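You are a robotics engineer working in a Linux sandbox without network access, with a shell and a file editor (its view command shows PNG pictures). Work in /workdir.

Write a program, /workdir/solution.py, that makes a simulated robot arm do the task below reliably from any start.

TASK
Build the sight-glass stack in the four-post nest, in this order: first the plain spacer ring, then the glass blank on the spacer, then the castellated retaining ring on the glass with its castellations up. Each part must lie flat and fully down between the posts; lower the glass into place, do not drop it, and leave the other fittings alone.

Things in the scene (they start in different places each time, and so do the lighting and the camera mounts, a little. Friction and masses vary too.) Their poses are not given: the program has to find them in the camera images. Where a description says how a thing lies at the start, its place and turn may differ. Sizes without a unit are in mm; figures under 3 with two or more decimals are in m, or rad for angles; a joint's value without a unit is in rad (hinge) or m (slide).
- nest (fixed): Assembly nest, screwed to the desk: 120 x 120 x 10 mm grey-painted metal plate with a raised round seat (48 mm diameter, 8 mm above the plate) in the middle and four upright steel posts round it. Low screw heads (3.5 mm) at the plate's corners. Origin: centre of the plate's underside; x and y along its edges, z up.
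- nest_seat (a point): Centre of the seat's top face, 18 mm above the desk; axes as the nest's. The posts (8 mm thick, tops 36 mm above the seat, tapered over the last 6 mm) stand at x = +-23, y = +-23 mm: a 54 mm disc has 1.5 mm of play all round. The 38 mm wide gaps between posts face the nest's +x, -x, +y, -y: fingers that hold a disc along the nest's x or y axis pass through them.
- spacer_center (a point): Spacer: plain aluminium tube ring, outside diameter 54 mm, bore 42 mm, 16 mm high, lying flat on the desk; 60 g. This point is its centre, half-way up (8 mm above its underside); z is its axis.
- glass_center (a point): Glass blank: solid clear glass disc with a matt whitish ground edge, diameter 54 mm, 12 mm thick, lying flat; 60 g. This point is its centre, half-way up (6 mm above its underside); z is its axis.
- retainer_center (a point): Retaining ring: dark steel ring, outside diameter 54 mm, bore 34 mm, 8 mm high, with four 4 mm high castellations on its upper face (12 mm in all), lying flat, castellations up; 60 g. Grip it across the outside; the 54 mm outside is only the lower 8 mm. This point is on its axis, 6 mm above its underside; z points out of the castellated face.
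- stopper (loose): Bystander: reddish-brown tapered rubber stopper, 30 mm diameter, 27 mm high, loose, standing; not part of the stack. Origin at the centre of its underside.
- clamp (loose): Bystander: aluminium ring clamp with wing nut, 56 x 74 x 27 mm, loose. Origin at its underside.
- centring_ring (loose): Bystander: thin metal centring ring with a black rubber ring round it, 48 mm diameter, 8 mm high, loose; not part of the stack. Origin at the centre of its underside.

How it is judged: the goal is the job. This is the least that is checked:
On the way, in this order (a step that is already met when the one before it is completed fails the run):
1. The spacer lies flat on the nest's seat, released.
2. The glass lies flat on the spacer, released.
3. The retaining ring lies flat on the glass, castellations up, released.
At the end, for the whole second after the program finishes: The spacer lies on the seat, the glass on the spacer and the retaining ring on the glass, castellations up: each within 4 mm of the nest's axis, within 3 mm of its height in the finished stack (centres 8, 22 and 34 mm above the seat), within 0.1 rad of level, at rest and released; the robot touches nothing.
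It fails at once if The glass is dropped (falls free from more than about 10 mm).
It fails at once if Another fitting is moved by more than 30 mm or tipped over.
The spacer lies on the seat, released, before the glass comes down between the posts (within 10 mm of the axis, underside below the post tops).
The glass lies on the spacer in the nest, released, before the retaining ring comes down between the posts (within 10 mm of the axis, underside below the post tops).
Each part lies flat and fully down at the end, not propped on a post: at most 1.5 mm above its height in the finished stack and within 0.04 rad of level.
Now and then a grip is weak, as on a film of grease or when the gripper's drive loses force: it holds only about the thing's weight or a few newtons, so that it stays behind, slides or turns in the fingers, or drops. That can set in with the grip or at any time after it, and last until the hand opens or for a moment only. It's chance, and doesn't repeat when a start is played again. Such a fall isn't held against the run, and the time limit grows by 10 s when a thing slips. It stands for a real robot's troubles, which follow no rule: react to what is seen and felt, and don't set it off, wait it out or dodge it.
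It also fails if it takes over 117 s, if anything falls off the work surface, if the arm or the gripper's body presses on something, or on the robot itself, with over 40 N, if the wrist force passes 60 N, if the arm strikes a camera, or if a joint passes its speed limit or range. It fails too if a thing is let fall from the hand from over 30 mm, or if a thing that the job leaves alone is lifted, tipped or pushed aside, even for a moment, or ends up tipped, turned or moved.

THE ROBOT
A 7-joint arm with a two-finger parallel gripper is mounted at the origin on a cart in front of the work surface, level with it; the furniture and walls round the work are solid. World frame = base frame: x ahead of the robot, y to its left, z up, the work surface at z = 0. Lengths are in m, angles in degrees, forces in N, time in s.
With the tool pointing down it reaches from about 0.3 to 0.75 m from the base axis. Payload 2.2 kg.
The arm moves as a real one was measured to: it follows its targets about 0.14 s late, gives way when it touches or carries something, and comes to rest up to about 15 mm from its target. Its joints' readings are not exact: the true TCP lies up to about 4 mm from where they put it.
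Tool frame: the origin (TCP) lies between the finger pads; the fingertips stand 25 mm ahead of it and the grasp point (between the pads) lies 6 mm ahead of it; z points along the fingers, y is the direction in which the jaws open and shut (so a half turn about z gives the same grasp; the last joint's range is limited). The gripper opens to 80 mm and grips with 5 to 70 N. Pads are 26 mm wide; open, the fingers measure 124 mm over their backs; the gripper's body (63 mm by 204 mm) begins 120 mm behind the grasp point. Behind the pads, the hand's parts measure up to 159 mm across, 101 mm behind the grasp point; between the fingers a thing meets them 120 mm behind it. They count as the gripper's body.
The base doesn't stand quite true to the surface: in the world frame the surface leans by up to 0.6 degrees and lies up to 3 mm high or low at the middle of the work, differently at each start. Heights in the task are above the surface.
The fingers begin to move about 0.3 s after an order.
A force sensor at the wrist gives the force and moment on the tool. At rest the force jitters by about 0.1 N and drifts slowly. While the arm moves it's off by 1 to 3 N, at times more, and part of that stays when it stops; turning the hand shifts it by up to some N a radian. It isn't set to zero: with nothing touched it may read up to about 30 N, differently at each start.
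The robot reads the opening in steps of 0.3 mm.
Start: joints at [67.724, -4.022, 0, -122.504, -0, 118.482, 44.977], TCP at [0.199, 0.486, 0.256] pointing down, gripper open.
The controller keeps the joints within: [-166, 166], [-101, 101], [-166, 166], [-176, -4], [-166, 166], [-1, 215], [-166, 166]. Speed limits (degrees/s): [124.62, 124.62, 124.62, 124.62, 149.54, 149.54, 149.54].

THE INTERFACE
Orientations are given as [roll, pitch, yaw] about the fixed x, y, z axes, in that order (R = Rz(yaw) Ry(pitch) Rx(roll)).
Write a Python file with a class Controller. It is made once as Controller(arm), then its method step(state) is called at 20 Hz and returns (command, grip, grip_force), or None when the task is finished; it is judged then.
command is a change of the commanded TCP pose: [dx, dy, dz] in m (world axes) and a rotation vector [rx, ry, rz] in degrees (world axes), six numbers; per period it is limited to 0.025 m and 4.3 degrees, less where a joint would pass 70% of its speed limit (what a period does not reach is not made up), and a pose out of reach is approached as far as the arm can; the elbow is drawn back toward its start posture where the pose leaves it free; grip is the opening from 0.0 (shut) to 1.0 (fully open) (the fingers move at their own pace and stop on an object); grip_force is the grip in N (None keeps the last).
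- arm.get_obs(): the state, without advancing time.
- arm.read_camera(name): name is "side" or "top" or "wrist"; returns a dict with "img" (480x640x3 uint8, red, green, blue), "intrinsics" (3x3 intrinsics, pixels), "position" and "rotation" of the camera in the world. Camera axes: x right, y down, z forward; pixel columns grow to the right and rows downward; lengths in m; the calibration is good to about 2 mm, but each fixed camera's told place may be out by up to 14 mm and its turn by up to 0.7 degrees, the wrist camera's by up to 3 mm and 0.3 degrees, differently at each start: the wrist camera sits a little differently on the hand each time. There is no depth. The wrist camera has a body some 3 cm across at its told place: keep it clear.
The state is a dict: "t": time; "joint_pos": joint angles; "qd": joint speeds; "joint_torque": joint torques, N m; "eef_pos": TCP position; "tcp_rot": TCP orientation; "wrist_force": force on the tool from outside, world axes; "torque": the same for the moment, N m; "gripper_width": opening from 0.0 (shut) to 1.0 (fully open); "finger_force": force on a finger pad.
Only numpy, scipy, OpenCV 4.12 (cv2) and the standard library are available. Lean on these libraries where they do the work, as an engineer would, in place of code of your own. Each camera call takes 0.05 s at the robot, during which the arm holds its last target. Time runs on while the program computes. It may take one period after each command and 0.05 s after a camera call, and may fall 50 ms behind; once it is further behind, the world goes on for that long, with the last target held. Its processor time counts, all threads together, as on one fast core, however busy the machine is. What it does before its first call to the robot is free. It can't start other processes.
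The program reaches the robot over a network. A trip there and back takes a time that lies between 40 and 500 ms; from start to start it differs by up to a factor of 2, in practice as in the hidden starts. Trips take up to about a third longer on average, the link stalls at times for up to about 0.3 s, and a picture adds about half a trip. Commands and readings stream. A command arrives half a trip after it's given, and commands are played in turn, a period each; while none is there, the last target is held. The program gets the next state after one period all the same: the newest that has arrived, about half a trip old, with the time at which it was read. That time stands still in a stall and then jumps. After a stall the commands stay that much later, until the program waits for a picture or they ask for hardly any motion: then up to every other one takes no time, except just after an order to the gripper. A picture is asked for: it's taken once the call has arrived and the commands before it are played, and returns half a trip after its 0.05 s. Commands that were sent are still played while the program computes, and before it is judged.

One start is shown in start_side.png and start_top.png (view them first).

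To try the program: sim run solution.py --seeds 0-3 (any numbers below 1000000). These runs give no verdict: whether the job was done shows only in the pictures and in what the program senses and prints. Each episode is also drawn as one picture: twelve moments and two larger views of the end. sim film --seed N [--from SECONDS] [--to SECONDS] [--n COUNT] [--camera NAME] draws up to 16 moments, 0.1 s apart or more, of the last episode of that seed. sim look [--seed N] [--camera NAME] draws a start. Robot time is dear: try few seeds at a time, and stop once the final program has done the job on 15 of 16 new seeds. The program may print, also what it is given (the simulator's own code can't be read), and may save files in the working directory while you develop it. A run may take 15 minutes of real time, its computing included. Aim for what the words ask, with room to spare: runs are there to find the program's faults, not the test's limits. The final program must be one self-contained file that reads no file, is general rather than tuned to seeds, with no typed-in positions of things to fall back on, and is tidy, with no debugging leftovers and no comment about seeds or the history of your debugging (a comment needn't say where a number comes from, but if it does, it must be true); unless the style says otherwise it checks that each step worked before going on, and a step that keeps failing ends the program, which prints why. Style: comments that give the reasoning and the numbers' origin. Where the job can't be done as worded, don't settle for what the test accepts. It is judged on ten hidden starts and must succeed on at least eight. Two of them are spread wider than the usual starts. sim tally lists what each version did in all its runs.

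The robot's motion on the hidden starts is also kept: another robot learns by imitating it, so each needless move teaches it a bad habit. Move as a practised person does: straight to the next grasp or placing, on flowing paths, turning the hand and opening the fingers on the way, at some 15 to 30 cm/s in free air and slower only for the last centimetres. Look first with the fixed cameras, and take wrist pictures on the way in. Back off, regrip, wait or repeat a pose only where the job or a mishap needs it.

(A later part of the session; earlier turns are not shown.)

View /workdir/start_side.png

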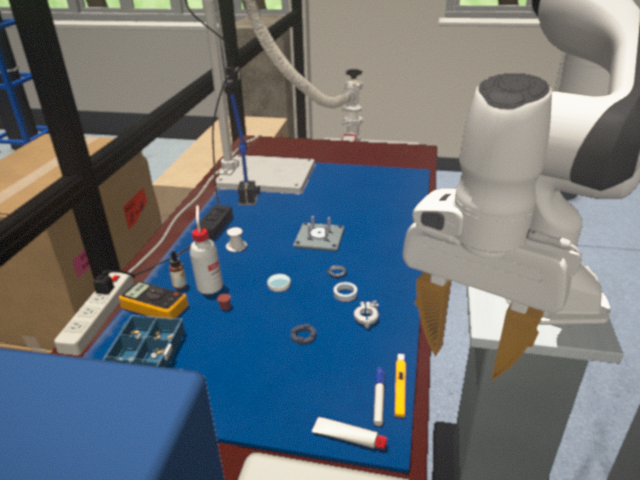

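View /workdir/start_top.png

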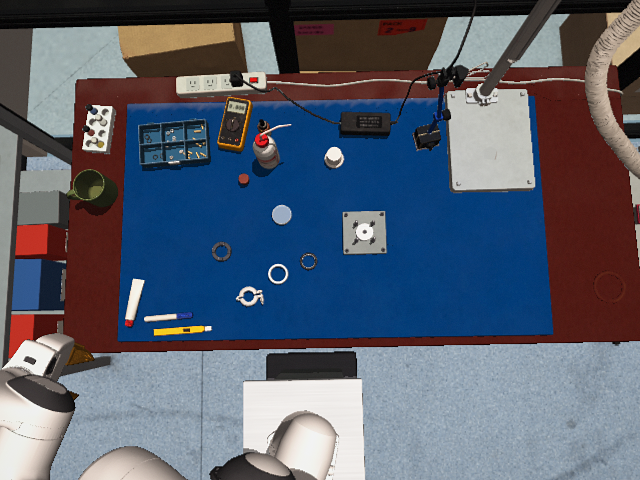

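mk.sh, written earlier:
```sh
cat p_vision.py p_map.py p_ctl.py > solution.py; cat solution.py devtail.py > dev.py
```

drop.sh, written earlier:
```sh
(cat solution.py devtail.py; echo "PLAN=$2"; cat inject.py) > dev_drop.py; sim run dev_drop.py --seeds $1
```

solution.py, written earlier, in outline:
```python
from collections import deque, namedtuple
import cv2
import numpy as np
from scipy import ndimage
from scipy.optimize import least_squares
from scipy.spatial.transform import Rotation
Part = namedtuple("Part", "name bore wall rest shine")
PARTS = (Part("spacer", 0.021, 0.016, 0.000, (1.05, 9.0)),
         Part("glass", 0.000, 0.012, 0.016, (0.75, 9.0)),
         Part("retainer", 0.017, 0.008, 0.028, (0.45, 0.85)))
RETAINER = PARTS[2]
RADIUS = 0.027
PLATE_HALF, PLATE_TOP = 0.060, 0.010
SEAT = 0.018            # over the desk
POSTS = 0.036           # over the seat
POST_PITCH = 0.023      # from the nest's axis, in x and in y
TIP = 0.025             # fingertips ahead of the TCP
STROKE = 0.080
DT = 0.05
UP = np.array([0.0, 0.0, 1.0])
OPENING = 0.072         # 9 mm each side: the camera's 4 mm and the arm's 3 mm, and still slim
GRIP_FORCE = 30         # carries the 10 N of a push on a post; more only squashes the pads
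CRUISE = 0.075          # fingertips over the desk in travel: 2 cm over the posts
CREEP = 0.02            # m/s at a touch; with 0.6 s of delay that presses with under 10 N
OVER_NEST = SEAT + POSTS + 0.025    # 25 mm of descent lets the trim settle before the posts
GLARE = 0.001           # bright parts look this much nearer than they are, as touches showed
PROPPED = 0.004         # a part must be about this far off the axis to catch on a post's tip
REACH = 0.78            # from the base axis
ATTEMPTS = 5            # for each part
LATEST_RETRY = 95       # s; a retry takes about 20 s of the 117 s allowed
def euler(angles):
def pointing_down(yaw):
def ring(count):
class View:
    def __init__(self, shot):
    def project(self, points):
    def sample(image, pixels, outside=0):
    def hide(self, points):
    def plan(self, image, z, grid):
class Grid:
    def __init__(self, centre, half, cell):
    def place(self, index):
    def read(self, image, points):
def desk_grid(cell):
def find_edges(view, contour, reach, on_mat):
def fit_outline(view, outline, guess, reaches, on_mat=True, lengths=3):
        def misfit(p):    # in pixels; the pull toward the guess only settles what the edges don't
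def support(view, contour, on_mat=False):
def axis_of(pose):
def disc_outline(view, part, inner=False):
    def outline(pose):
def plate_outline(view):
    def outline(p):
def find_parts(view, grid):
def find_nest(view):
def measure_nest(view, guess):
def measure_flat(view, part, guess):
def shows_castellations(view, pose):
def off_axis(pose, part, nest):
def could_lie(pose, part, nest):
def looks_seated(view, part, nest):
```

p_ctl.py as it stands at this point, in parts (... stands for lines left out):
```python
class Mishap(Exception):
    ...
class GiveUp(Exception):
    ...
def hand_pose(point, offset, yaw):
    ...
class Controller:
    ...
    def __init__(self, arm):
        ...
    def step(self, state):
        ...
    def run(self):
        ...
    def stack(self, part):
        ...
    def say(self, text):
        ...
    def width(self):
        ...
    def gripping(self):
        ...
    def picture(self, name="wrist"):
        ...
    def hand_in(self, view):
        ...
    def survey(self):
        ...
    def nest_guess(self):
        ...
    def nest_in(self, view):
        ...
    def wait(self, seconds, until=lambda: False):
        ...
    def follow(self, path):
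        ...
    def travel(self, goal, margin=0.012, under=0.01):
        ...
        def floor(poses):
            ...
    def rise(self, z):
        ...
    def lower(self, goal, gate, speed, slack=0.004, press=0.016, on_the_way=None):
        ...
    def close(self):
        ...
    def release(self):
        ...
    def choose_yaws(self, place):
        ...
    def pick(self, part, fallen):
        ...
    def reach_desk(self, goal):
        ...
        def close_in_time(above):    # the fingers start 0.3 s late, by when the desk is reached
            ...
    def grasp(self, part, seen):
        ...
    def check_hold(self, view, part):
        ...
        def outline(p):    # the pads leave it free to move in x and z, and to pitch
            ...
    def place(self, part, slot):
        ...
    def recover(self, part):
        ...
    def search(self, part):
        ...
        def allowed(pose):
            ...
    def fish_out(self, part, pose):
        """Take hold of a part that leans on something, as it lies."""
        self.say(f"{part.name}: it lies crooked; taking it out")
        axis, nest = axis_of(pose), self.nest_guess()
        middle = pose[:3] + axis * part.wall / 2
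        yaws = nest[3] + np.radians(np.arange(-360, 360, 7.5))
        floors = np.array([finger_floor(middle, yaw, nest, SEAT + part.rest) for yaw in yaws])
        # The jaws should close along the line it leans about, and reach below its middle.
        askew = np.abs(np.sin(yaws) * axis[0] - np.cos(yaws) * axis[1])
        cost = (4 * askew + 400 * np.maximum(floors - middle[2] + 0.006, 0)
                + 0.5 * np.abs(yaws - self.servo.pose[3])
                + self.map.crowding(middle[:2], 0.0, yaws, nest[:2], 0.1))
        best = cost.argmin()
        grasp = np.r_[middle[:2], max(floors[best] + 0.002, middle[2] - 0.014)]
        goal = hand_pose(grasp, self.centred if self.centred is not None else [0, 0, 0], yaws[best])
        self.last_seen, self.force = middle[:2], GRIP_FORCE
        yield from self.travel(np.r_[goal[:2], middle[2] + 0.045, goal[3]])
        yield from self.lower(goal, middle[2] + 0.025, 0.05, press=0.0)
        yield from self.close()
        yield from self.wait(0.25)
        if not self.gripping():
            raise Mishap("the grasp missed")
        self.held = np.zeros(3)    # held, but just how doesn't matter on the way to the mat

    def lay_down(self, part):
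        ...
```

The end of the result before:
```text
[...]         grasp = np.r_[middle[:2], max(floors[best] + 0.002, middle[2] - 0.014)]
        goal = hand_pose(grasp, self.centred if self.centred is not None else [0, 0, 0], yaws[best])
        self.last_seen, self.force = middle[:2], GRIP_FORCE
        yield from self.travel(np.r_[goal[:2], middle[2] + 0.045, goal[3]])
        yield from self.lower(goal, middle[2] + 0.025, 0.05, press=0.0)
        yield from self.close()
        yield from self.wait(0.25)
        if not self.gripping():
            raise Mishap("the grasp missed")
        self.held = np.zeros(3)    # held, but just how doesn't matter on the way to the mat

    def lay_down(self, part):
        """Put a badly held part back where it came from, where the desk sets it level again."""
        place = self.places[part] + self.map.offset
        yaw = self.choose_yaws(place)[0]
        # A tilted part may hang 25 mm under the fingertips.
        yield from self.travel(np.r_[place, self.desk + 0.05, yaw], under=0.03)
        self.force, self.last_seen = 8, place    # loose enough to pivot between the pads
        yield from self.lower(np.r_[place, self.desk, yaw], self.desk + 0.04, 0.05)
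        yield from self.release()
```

```bash
cd /workdir && cat drop.sh; sim run dev.py --seeds 24 2>&1 | tail -30; sh drop.sh 19 "[(0,.06),(1,.10),(2,.3)]" 2>&1 | tail -40
```

```text
(cat solution.py devtail.py; echo "PLAN=$2"; cat inject.py) > dev_drop.py; sim run dev_drop.py --seeds $1
seed 24: ran (37.77 s, 0.14 s of it while the program computed)
  peaks (forces smoothed over 0.04 s; joint_speed as a share of its limit): {'wrist_N': 10.41, 'joint_speed': 0.36}
  printed:
      8.0 s  spacer: gripped
     12.3 s  spacer: stopped +0.3 mm from its height in the stack
     12.8 s  the spacer is seated
     18.5 s  glass: gripped
     23.1 s  glass: stopped +0.3 mm from its height in the stack
     23.6 s  the glass is seated
     29.9 s  retainer: gripped
     34.6 s  retainer: stopped +0.2 mm from its height in the stack
     36.2 s  the retainer is seated
     36.2 s  done: the stack is built
    saved /workdir/d/r_34156_221248.pkl
seed 24 drawn, picture: /workdir/pics/film_16_24.png
1 run
seed 19: ran (49.94 s, 3.43 s of it while the program computed)
  peaks (forces smoothed over 0.04 s; joint_speed as a share of its limit): {'wrist_N': 8.84, 'joint_speed': 0.4}
  printed:
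      7.0 s  spacer: gripped
    inject (0, 0.06) 8.4333
      9.5 s  spacer: it has turned in the fingers
      9.9 s  spacer: it slipped out of the fingers
     11.4 s  the spacer is seated
     17.5 s  glass: gripped
    inject (1, 0.1) 19.4
     20.8 s  glass: it slipped out of the fingers
     22.7 s  glass: it lies crooked; taking it out
     28.1 s  glass: the grasp missed
     30.2 s  glass: it lies crooked; taking it out
     35.0 s  glass: the grasp missed
     36.9 s  glass: it lies crooked; taking it out
     41.5 s  glass: the grasp missed
     43.5 s  glass: it lies crooked; taking it out
     48.3 s  glass: the grasp missed
     48.3 s  stopped: the glass failed 5 times
    saved /workdir/d/r_33291_221501.pkl
seed 19 drawn, picture: /workdir/pics/film_17_19.png
1 run
```

View /workdir/pics/film_17_19.png

```bash
cd /workdir && python3 show.py d/r_33291_221501.pkl | tail -30; cat inject.py; cat show.py
```

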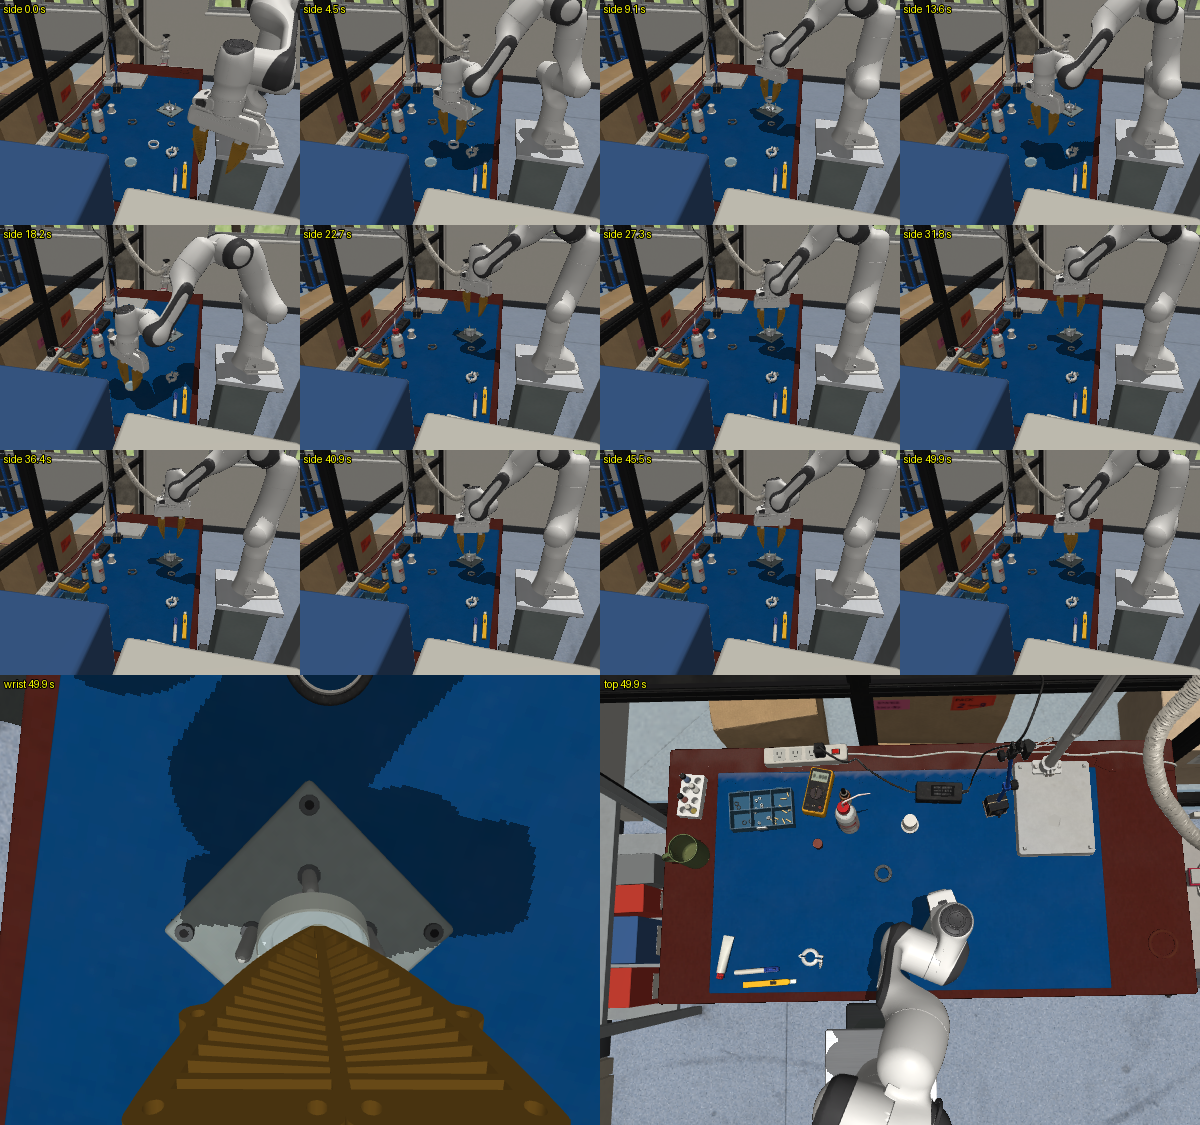

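```text


_B2=Controller
class Controller(_B2):
    """test only: lets go of the part at a chosen point"""
    def __init__(s,arm):
        super().__init__(arm);s._todo=list(PLAN);s._n=0;s._part=None
    def place(s,part,slot):
        s._part=part
        yield from super().place(part,slot)
    def lay_down(s,part):
        s._part=None
        yield from super().lay_down(part)
    def step(s,st):
        r=super().step(st)
        if r is None: return r
        if s.held is not None and s._part and s._todo and s._todo[0][0]==PARTS.index(s._part) and not s._n:
            d=np.linalg.norm(s.servo.pose[:2]-s.nest_guess()[:2])
            if d<s._todo[0][1]: print('inject',s._todo.pop(0),st['t']); s._n=4
        if s._n: s._n-=1; return r[0],.72,r[2]
        return r
import pickle,sys,numpy as np,cv2,glob,os
from solution import *
np.set_printoptions(precision=1,suppress=True,linewidth=200)
f=sys.argv[1] if sys.argv[1]!='-' else max(glob.glob('d/r_*'),key=os.path.getmtime)
log,pics=pickle.load(open(f,'rb'))
w=[cv2.putText(p['img'][:,:,::-1].copy(),'%d t=%.1f'%(i+3,p['st']['t']),(5,25),0,.8,(0,0,255),2) for i,p in enumerate(pics[3:])]
sc=.75 if len(w)>6 else 1;n=4 if len(w)>6 else 3
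while len(w)%n: w.append(w[0]*0)
cv2.imwrite('m.png',cv2.resize(np.vstack([np.hstack(w[i:i+n]) for i in range(0,len(w),n)]),None,fx=sc,fy=sc,interpolation=cv2.INTER_AREA))
if len(sys.argv)>2:
  for st,pose,trim,r in log[::int(sys.argv[4]) if len(sys.argv)>4 else 1]:
    if float(sys.argv[2])<=st['t']<=float(sys.argv[3]): print('%.2f'%st['t'],pose[:3]*1e3,(fingertips(st)-np.r_[pose[:2],0])*1e3,trim*1e3,(st['tcp_rot'][:2]-[180,0]+180)%360-180,st['wrist_force']-log[0][0]['wrist_force'],'w%.1f f%.1f g%.2f'%(st['gripper_width']*80,st['finger_force'],r[1]))
```

View /workdir/m.png

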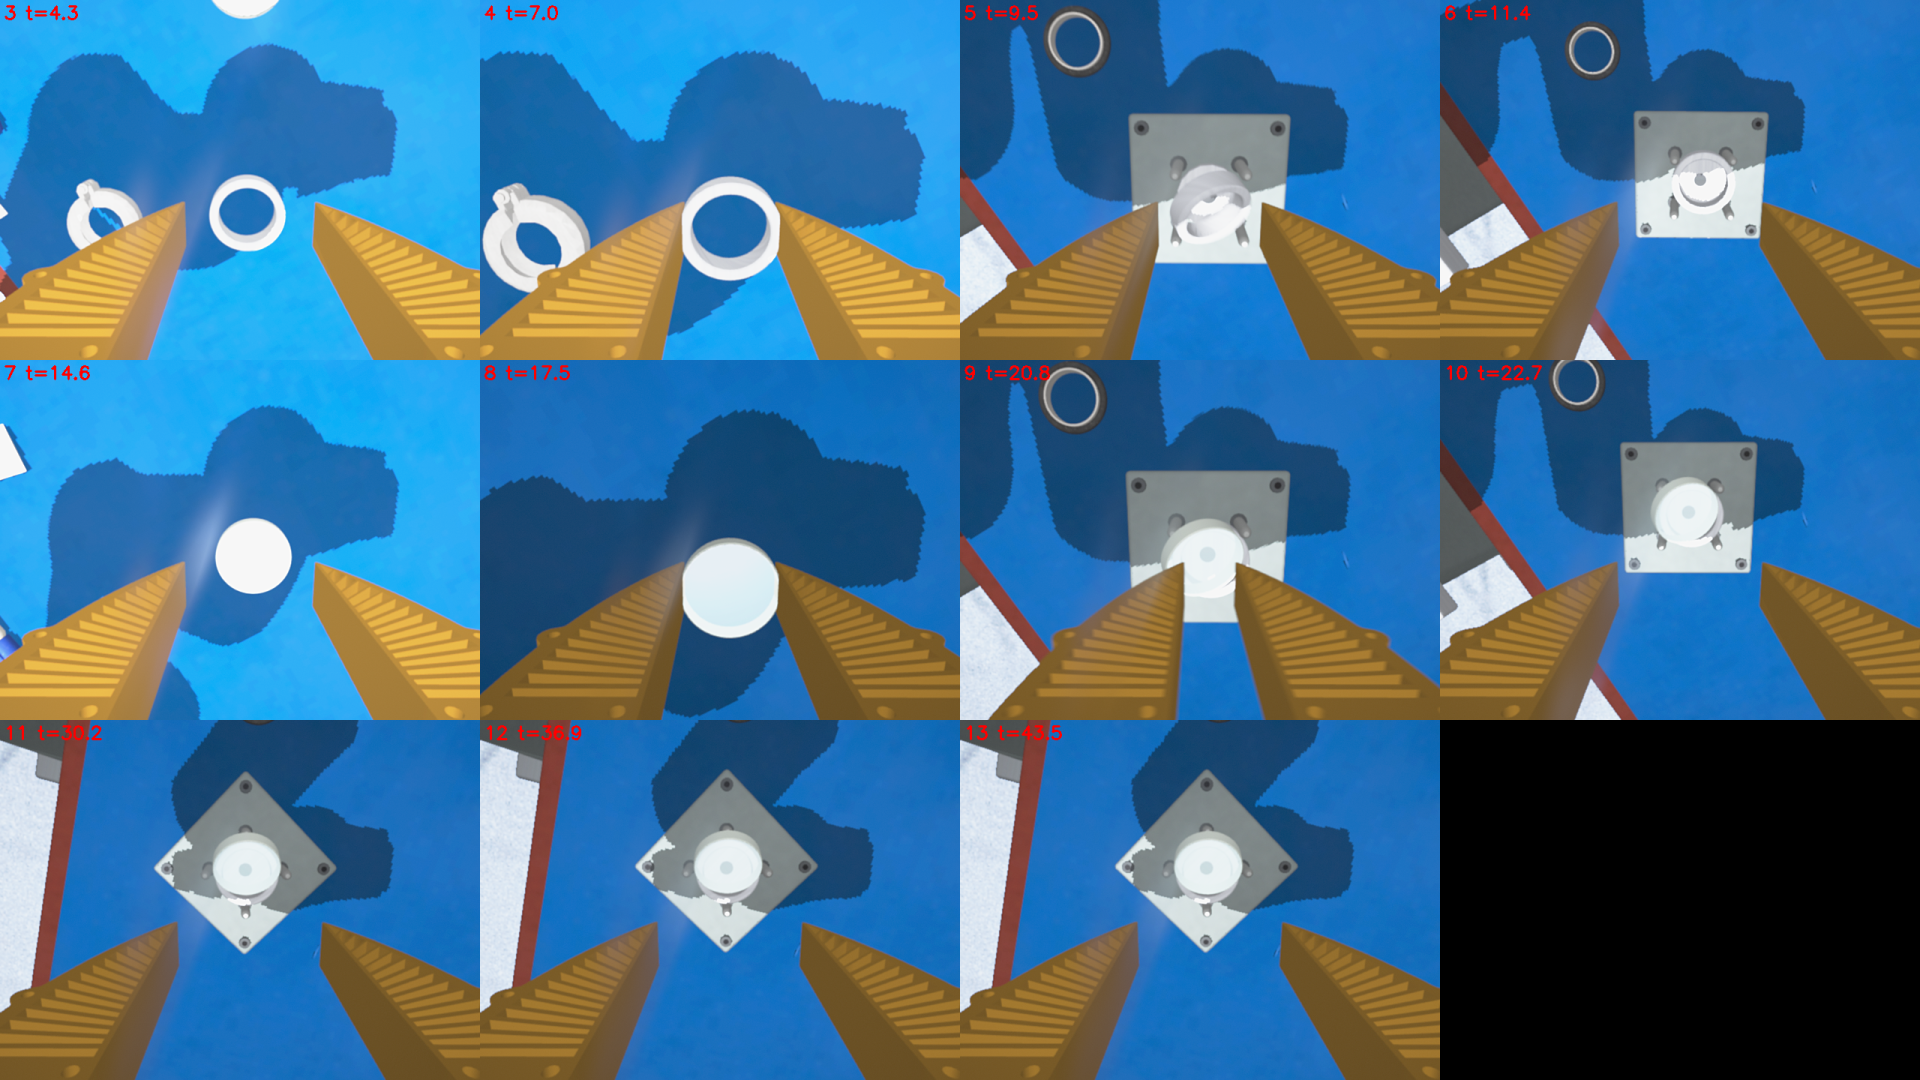

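```bash
cd /workdir && cat > t11.py <<'E'
import pickle,numpy as np,cv2
from solution import *
np.set_printoptions(precision=3,suppress=True,linewidth=200)
log,pics=pickle.load(open('d/r_33291_221501.pkl','rb'))
top=View(pics[0]); rough=find_nest(top); print(rough)
ims=[]
for i in (10,11,12):
    v=View(pics[i]); nest=measure_nest(v,rough); part=PARTS[1]
    sc,pose=find_crooked(v,part,nest[:3],lambda p:could_lie(p,part,nest))
    axis=axis_of(pose); middle=pose[:3]+axis*part.wall/2
    print(i,nest,sc,(middle-nest[:3])*1e3,axis)
    yaws=nest[3]+np.radians(np.arange(0,180,7.5))
    fl=np.array([finger_floor(middle,y,nest,SEAT+part.rest) for y in yaws])
    print(((fl-nest[2])*1e3).round()); print(np.abs(np.sin(yaws)*axis[0]-np.cos(yaws)*axis[1]))
    im=pics[i]['img'][:,:,::-1].copy(); im=cv2.resize(im,None,fx=4,fy=4,interpolation=cv2.INTER_CUBIC)
    for p in v.project(disc_outline(v,part,True)(pose)[0]): cv2.circle(im,tuple((p*4+1.5).astype(int)),1,(0,0,255),-1)
    c=(v.project(middle)*4).astype(int); ims.append(im[c[1]-300:c[1]+300,c[0]-300:c[0]+300])
cv2.imwrite('m.png',np.hstack(ims))
E
python3 t11.py; python3 show.py d/r_33291_221501.pkl 25 28.5 3; python3 t11.py >/dev/null
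```

View /workdir/m.png

```text
[ 0.431 -0.172  0.    -0.521]
10 [ 0.42  -0.188 -0.001 -0.53 ] 0.8611111111111112 [-1.725  5.56  45.49 ] [ 0.137 -0.475  0.869]
[54. 54. 54. 54. 54. 54. 54. 54. 54. 54. 54. 54. 54. 54. 54. 54. 54. 54. 54. 54. 54. 54. 54. 54.]
[0.341 0.385 0.422 0.452 0.474 0.488 0.494 0.492 0.481 0.461 0.434 0.4   0.358 0.311 0.258 0.201 0.14  0.077 0.012 0.052 0.116 0.178 0.236 0.291]
11 [ 0.42  -0.189 -0.001 -0.53 ] 0.9513888888888888 [-1.993  6.718 44.899] [ 0.155 -0.492  0.857]
[54. 54. 54. 54. 54. 54. 54. 54. 54. 54. 54. 54. 54. 54. 54. 54. 54. 54. 54. 54. 54. 54. 54. 54.]
[0.346 0.393 0.433 0.466 0.491 0.507 0.515 0.514 0.504 0.486 0.459 0.425 0.383 0.334 0.28  0.221 0.159 0.093 0.026 0.041 0.108 0.173 0.235 0.293]
12 [ 0.42  -0.189 -0.001 -0.53 ] 0.9513888888888888 [-1.833  6.55  44.378] [ 0.143 -0.486  0.862]
[54. 54. 54. 54. 54. 54. 54. 54. 54. 54. 54. 54. 54. 54. 54. 54. 54. 54. 54. 54. 54. 54. 54. 54.]
[0.347 0.392 0.43  0.462 0.485 0.5   0.506 0.504 0.493 0.473 0.446 0.411 0.369 0.32  0.266 0.208 0.146 0.081 0.015 0.051 0.116 0.179 0.24  0.296]
25.02 [ 420.  -181.9   82.1] [-1.4  0.5 97.6] [0. 0.] [-0.2 -0.1] [-1.7  0.6  0.6] w80.1 f0.0 g1.00
25.14 [ 420.  -181.9   74.6] [-1.7  0.1 91.2] [0. 0.] [-0.1 -0.1] [-0.7  0.5 -0.4] w80.1 f0.0 g1.00
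25.35 [ 420.  -181.9   67.2] [-1.7 -0.2 87.8] [0. 0.] [ 0.  -0.1] [-0.8  0.3 -0.1] w80.1 f0.0 g1.00
25.51 [ 420.  -181.9   61.8] [-0.9 -0.1 87.2] [0. 0.] [-0.1 -0. ] [-1.4  0.4 -0. ] w80.1 f0.0 g1.00
25.64 [ 420.  -181.9   58.4] [-0.4  0.7 83.3] [0. 0.] [-0.2  0. ] [-1.2 -0.2  0.4] w80.1 f0.0 g1.00
25.82 [ 420.  -181.9   55.9] [-0.7  1.3 74.1] [0. 0.] [-0.2  0. ] [-1.1 -0.6  0. ] w80.1 f0.0 g1.00
25.94 [ 420.  -181.9   55.9] [-0.9  1.2 67.5] [0. 0.] [-0.2 -0. ] [-1.3  0.4 -0.5] w80.1 f0.0 g1.00
26.08 [ 420.  -181.9   55.9] [-0.9  0.9 61.7] [0. 0.] [-0.1 -0. ] [-1.   0.3 -0. ] w80.1 f0.0 g1.00
26.26 [ 420.  -181.9   55.9] [-0.7  0.8 57.7] [0. 0.] [-0. -0.] [-0.8  0.3 -0.1] w80.1 f0.0 g1.00
26.40 [ 420.  -181.9   55.9] [-0.7  0.7 56.2] [0. 0.] [-0. -0.] [-1.   0.1 -0.5] w80.1 f0.0 g1.00
26.52 [ 420.  -181.9   55.9] [-0.7  0.7 56. ] [0. 0.] [-0. -0.] [-0.8  0.1  0. ] w80.1 f0.0 g1.00
26.70 [ 420.  -181.9   55.9] [-0.7  0.7 56. ] [0. 0.] [-0. -0.] [-0.7  0.3 -0.3] w80.1 f0.0 g1.00
26.79 [ 420.  -181.9   56. ] [-0.7  0.7 56. ] [0. 0.] [-0.  -0.1] [-0.8  0.2 -0. ] w80.1 f0.0 g0.00
27.00 [ 420.  -181.9   56. ] [-0.7  0.8 56. ] [0. 0.] [-0.  -0.1] [-0.8  0.1 -0.1] w80.1 f0.0 g0.00
27.12 [ 420.  -181.9   56. ] [-0.6  0.8 56. ] [0. 0.] [-0.  -0.1] [-0.8 -0.  -0.2] w80.1 f0.0 g0.00
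27.31 [ 420.  -181.9   56. ] [-0.6  0.8 56. ] [0. 0.] [-0.  -0.1] [-0.6  0.2  0.1] w80.1 f0.0 g0.00
27.46 [ 420.  -181.9   56. ] [-0.6  0.8 56. ] [0. 0.] [-0.  -0.1] [-0.8  0.2 -0.3] w80.1 f0.0 g0.00
27.62 [ 420.  -181.9   56. ] [-0.6  0.8 56. ] [0. 0.] [-0.  -0.1] [-0.8  0.1 -0.1] w75.3 f0.0 g0.00
27.68 [ 420.  -181.9   56. ] [-0.6  0.9 56. ] [0. 0.] [-0.  -0.1] [-0.7  0.2  0. ] w70.1 f0.0 g0.00
27.92 [ 420.  -181.9   56. ] [-0.6  0.9 56. ] [0. 0.] [-0.1 -0.1] [-0.5  0.1  0.5] w46.3 f0.7 g0.00
28.00 [ 420.  -181.9   56. ] [-0.2  0.8 56.1] [0. 0.] [-0.1 -0. ] [-1.5  0.5  6.2] w38.1 f4.8 g0.00
28.20 [ 420.1 -182.    59.1] [ 2.9 -1.9 57.7] [0. 0.] [-0.6  0.4] [-1.7 -0.8  1.1] w18.0 f1.1 g1.00
28.37 [ 421.7 -190.    76.5] [ 1.   5.6 57.7] [0. 0.] [-0.6  0.3] [-0.7 -1.   1.4] w2.4 f0.9 g1.00
```

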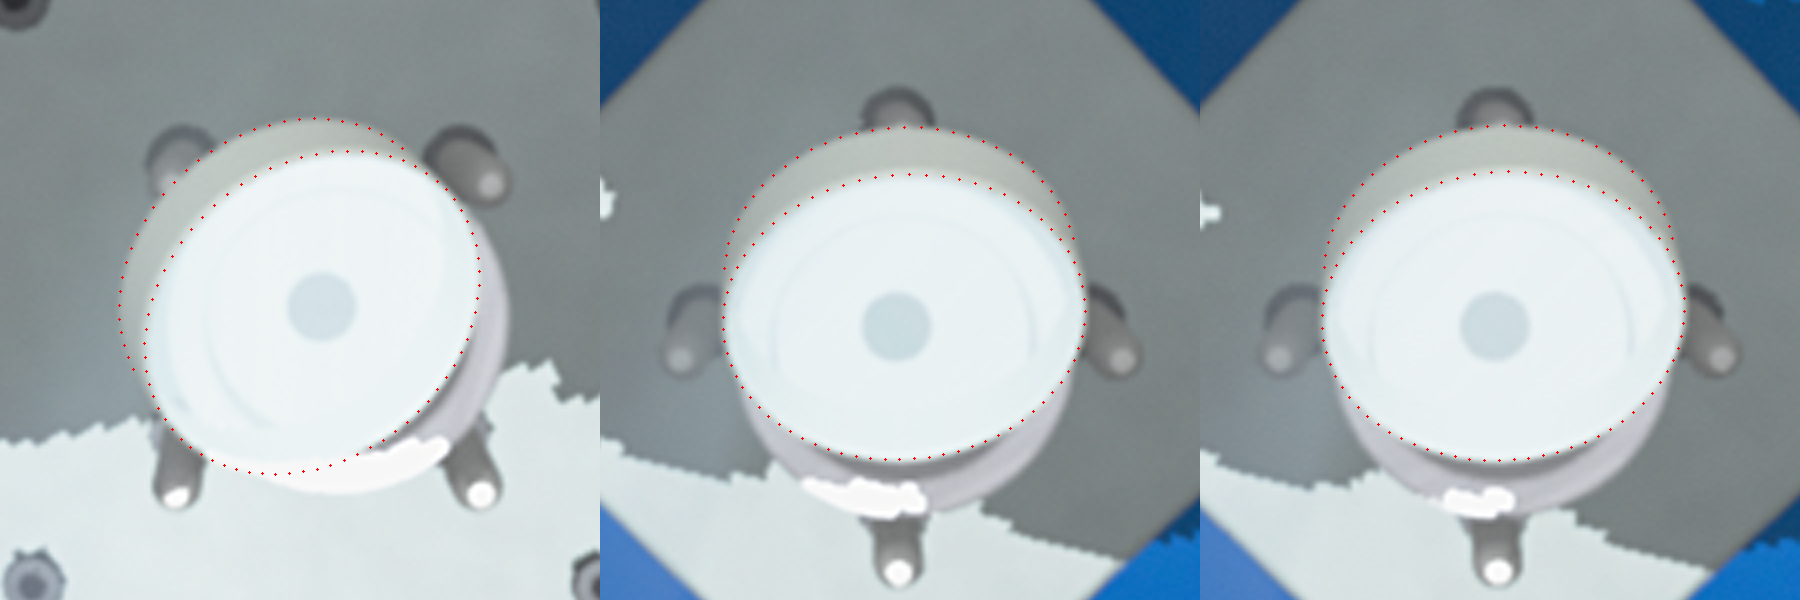

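```bash
cd /workdir && python3 - <<'E'
s=open('p_ctl.py').read()
old=s[s.index("        yaws = nest[3] + np.radians(np.arange(-360, 360, 7.5))"):s.index("        goal = hand_pose(grasp, self.centred if")]
new='''        # The 26 mm pads still hold it when set up to 10 mm aside, which may get them past a post.
        yaws, aside = np.reshape(np.meshgrid(nest[3] + np.radians(np.arange(-180, 270, 7.5)),
                                             np.linspace(-0.01, 0.01, 5)), (2, -1))
        centres = middle + np.c_[aside * np.cos(yaws), aside * np.sin(yaws), 0 * yaws]
        floors = np.array([finger_floor(centre, yaw, nest, SEAT + part.rest)
                           for centre, yaw in zip(centres, yaws)])
        # The jaws should close along the line it leans about, and reach below its middle.
        askew = np.abs(np.sin(yaws) * axis[0] - np.cos(yaws) * axis[1])
        cost = (4 * askew + 100 * np.abs(aside) + 400 * np.maximum(floors - middle[2] + 0.006, 0)
                + 0.5 * np.abs(yaws - self.servo.pose[3])
                + self.map.crowding(middle[:2], 0.0, yaws, nest[:2], 0.1))
        best = cost.argmin()
        grasp = np.r_[centres[best, :2], max(floors[best] + 0.002, middle[2] - 0.014)]
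'''
s=s.replace(old,new); open('p_ctl.py','w').write(s)
E
sh mk.sh; sh drop.sh 19 "[(0,.06),(1,.10),(2,.3)]" 2>&1 | tail -40; python3 show.py -
```

View /workdir/m.png

```text
seed 19: ran (62.64 s, 1.18 s of it while the program computed)
  peaks (forces smoothed over 0.04 s; joint_speed as a share of its limit): {'wrist_N': 9.49, 'joint_speed': 0.32}
  printed:
      7.0 s  spacer: gripped
    inject (0, 0.06) 8.4333
      9.5 s  spacer: it has turned in the fingers
      9.9 s  spacer: it slipped out of the fingers
     11.4 s  the spacer is seated
     17.6 s  glass: gripped
    inject (1, 0.1) 19.475
     20.9 s  glass: it slipped out of the fingers
     22.8 s  glass: it lies crooked; taking it out
     37.9 s  glass: gripped
     42.8 s  glass: stopped -0.2 mm from its height in the stack
     43.4 s  the glass is seated
     48.5 s  retainer: gripped
    inject (2, 0.3) 47.8833
     49.8 s  retainer: it slipped out of the fingers
     55.8 s  retainer: gripped
     59.5 s  retainer: stopped -0.2 mm from its height in the stack
     61.2 s  the retainer is seated
     61.2 s  done: the stack is built
    saved /workdir/d/r_33291_221836.pkl
seed 19 drawn, picture: /workdir/pics/film_18_19.png
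1 run
```

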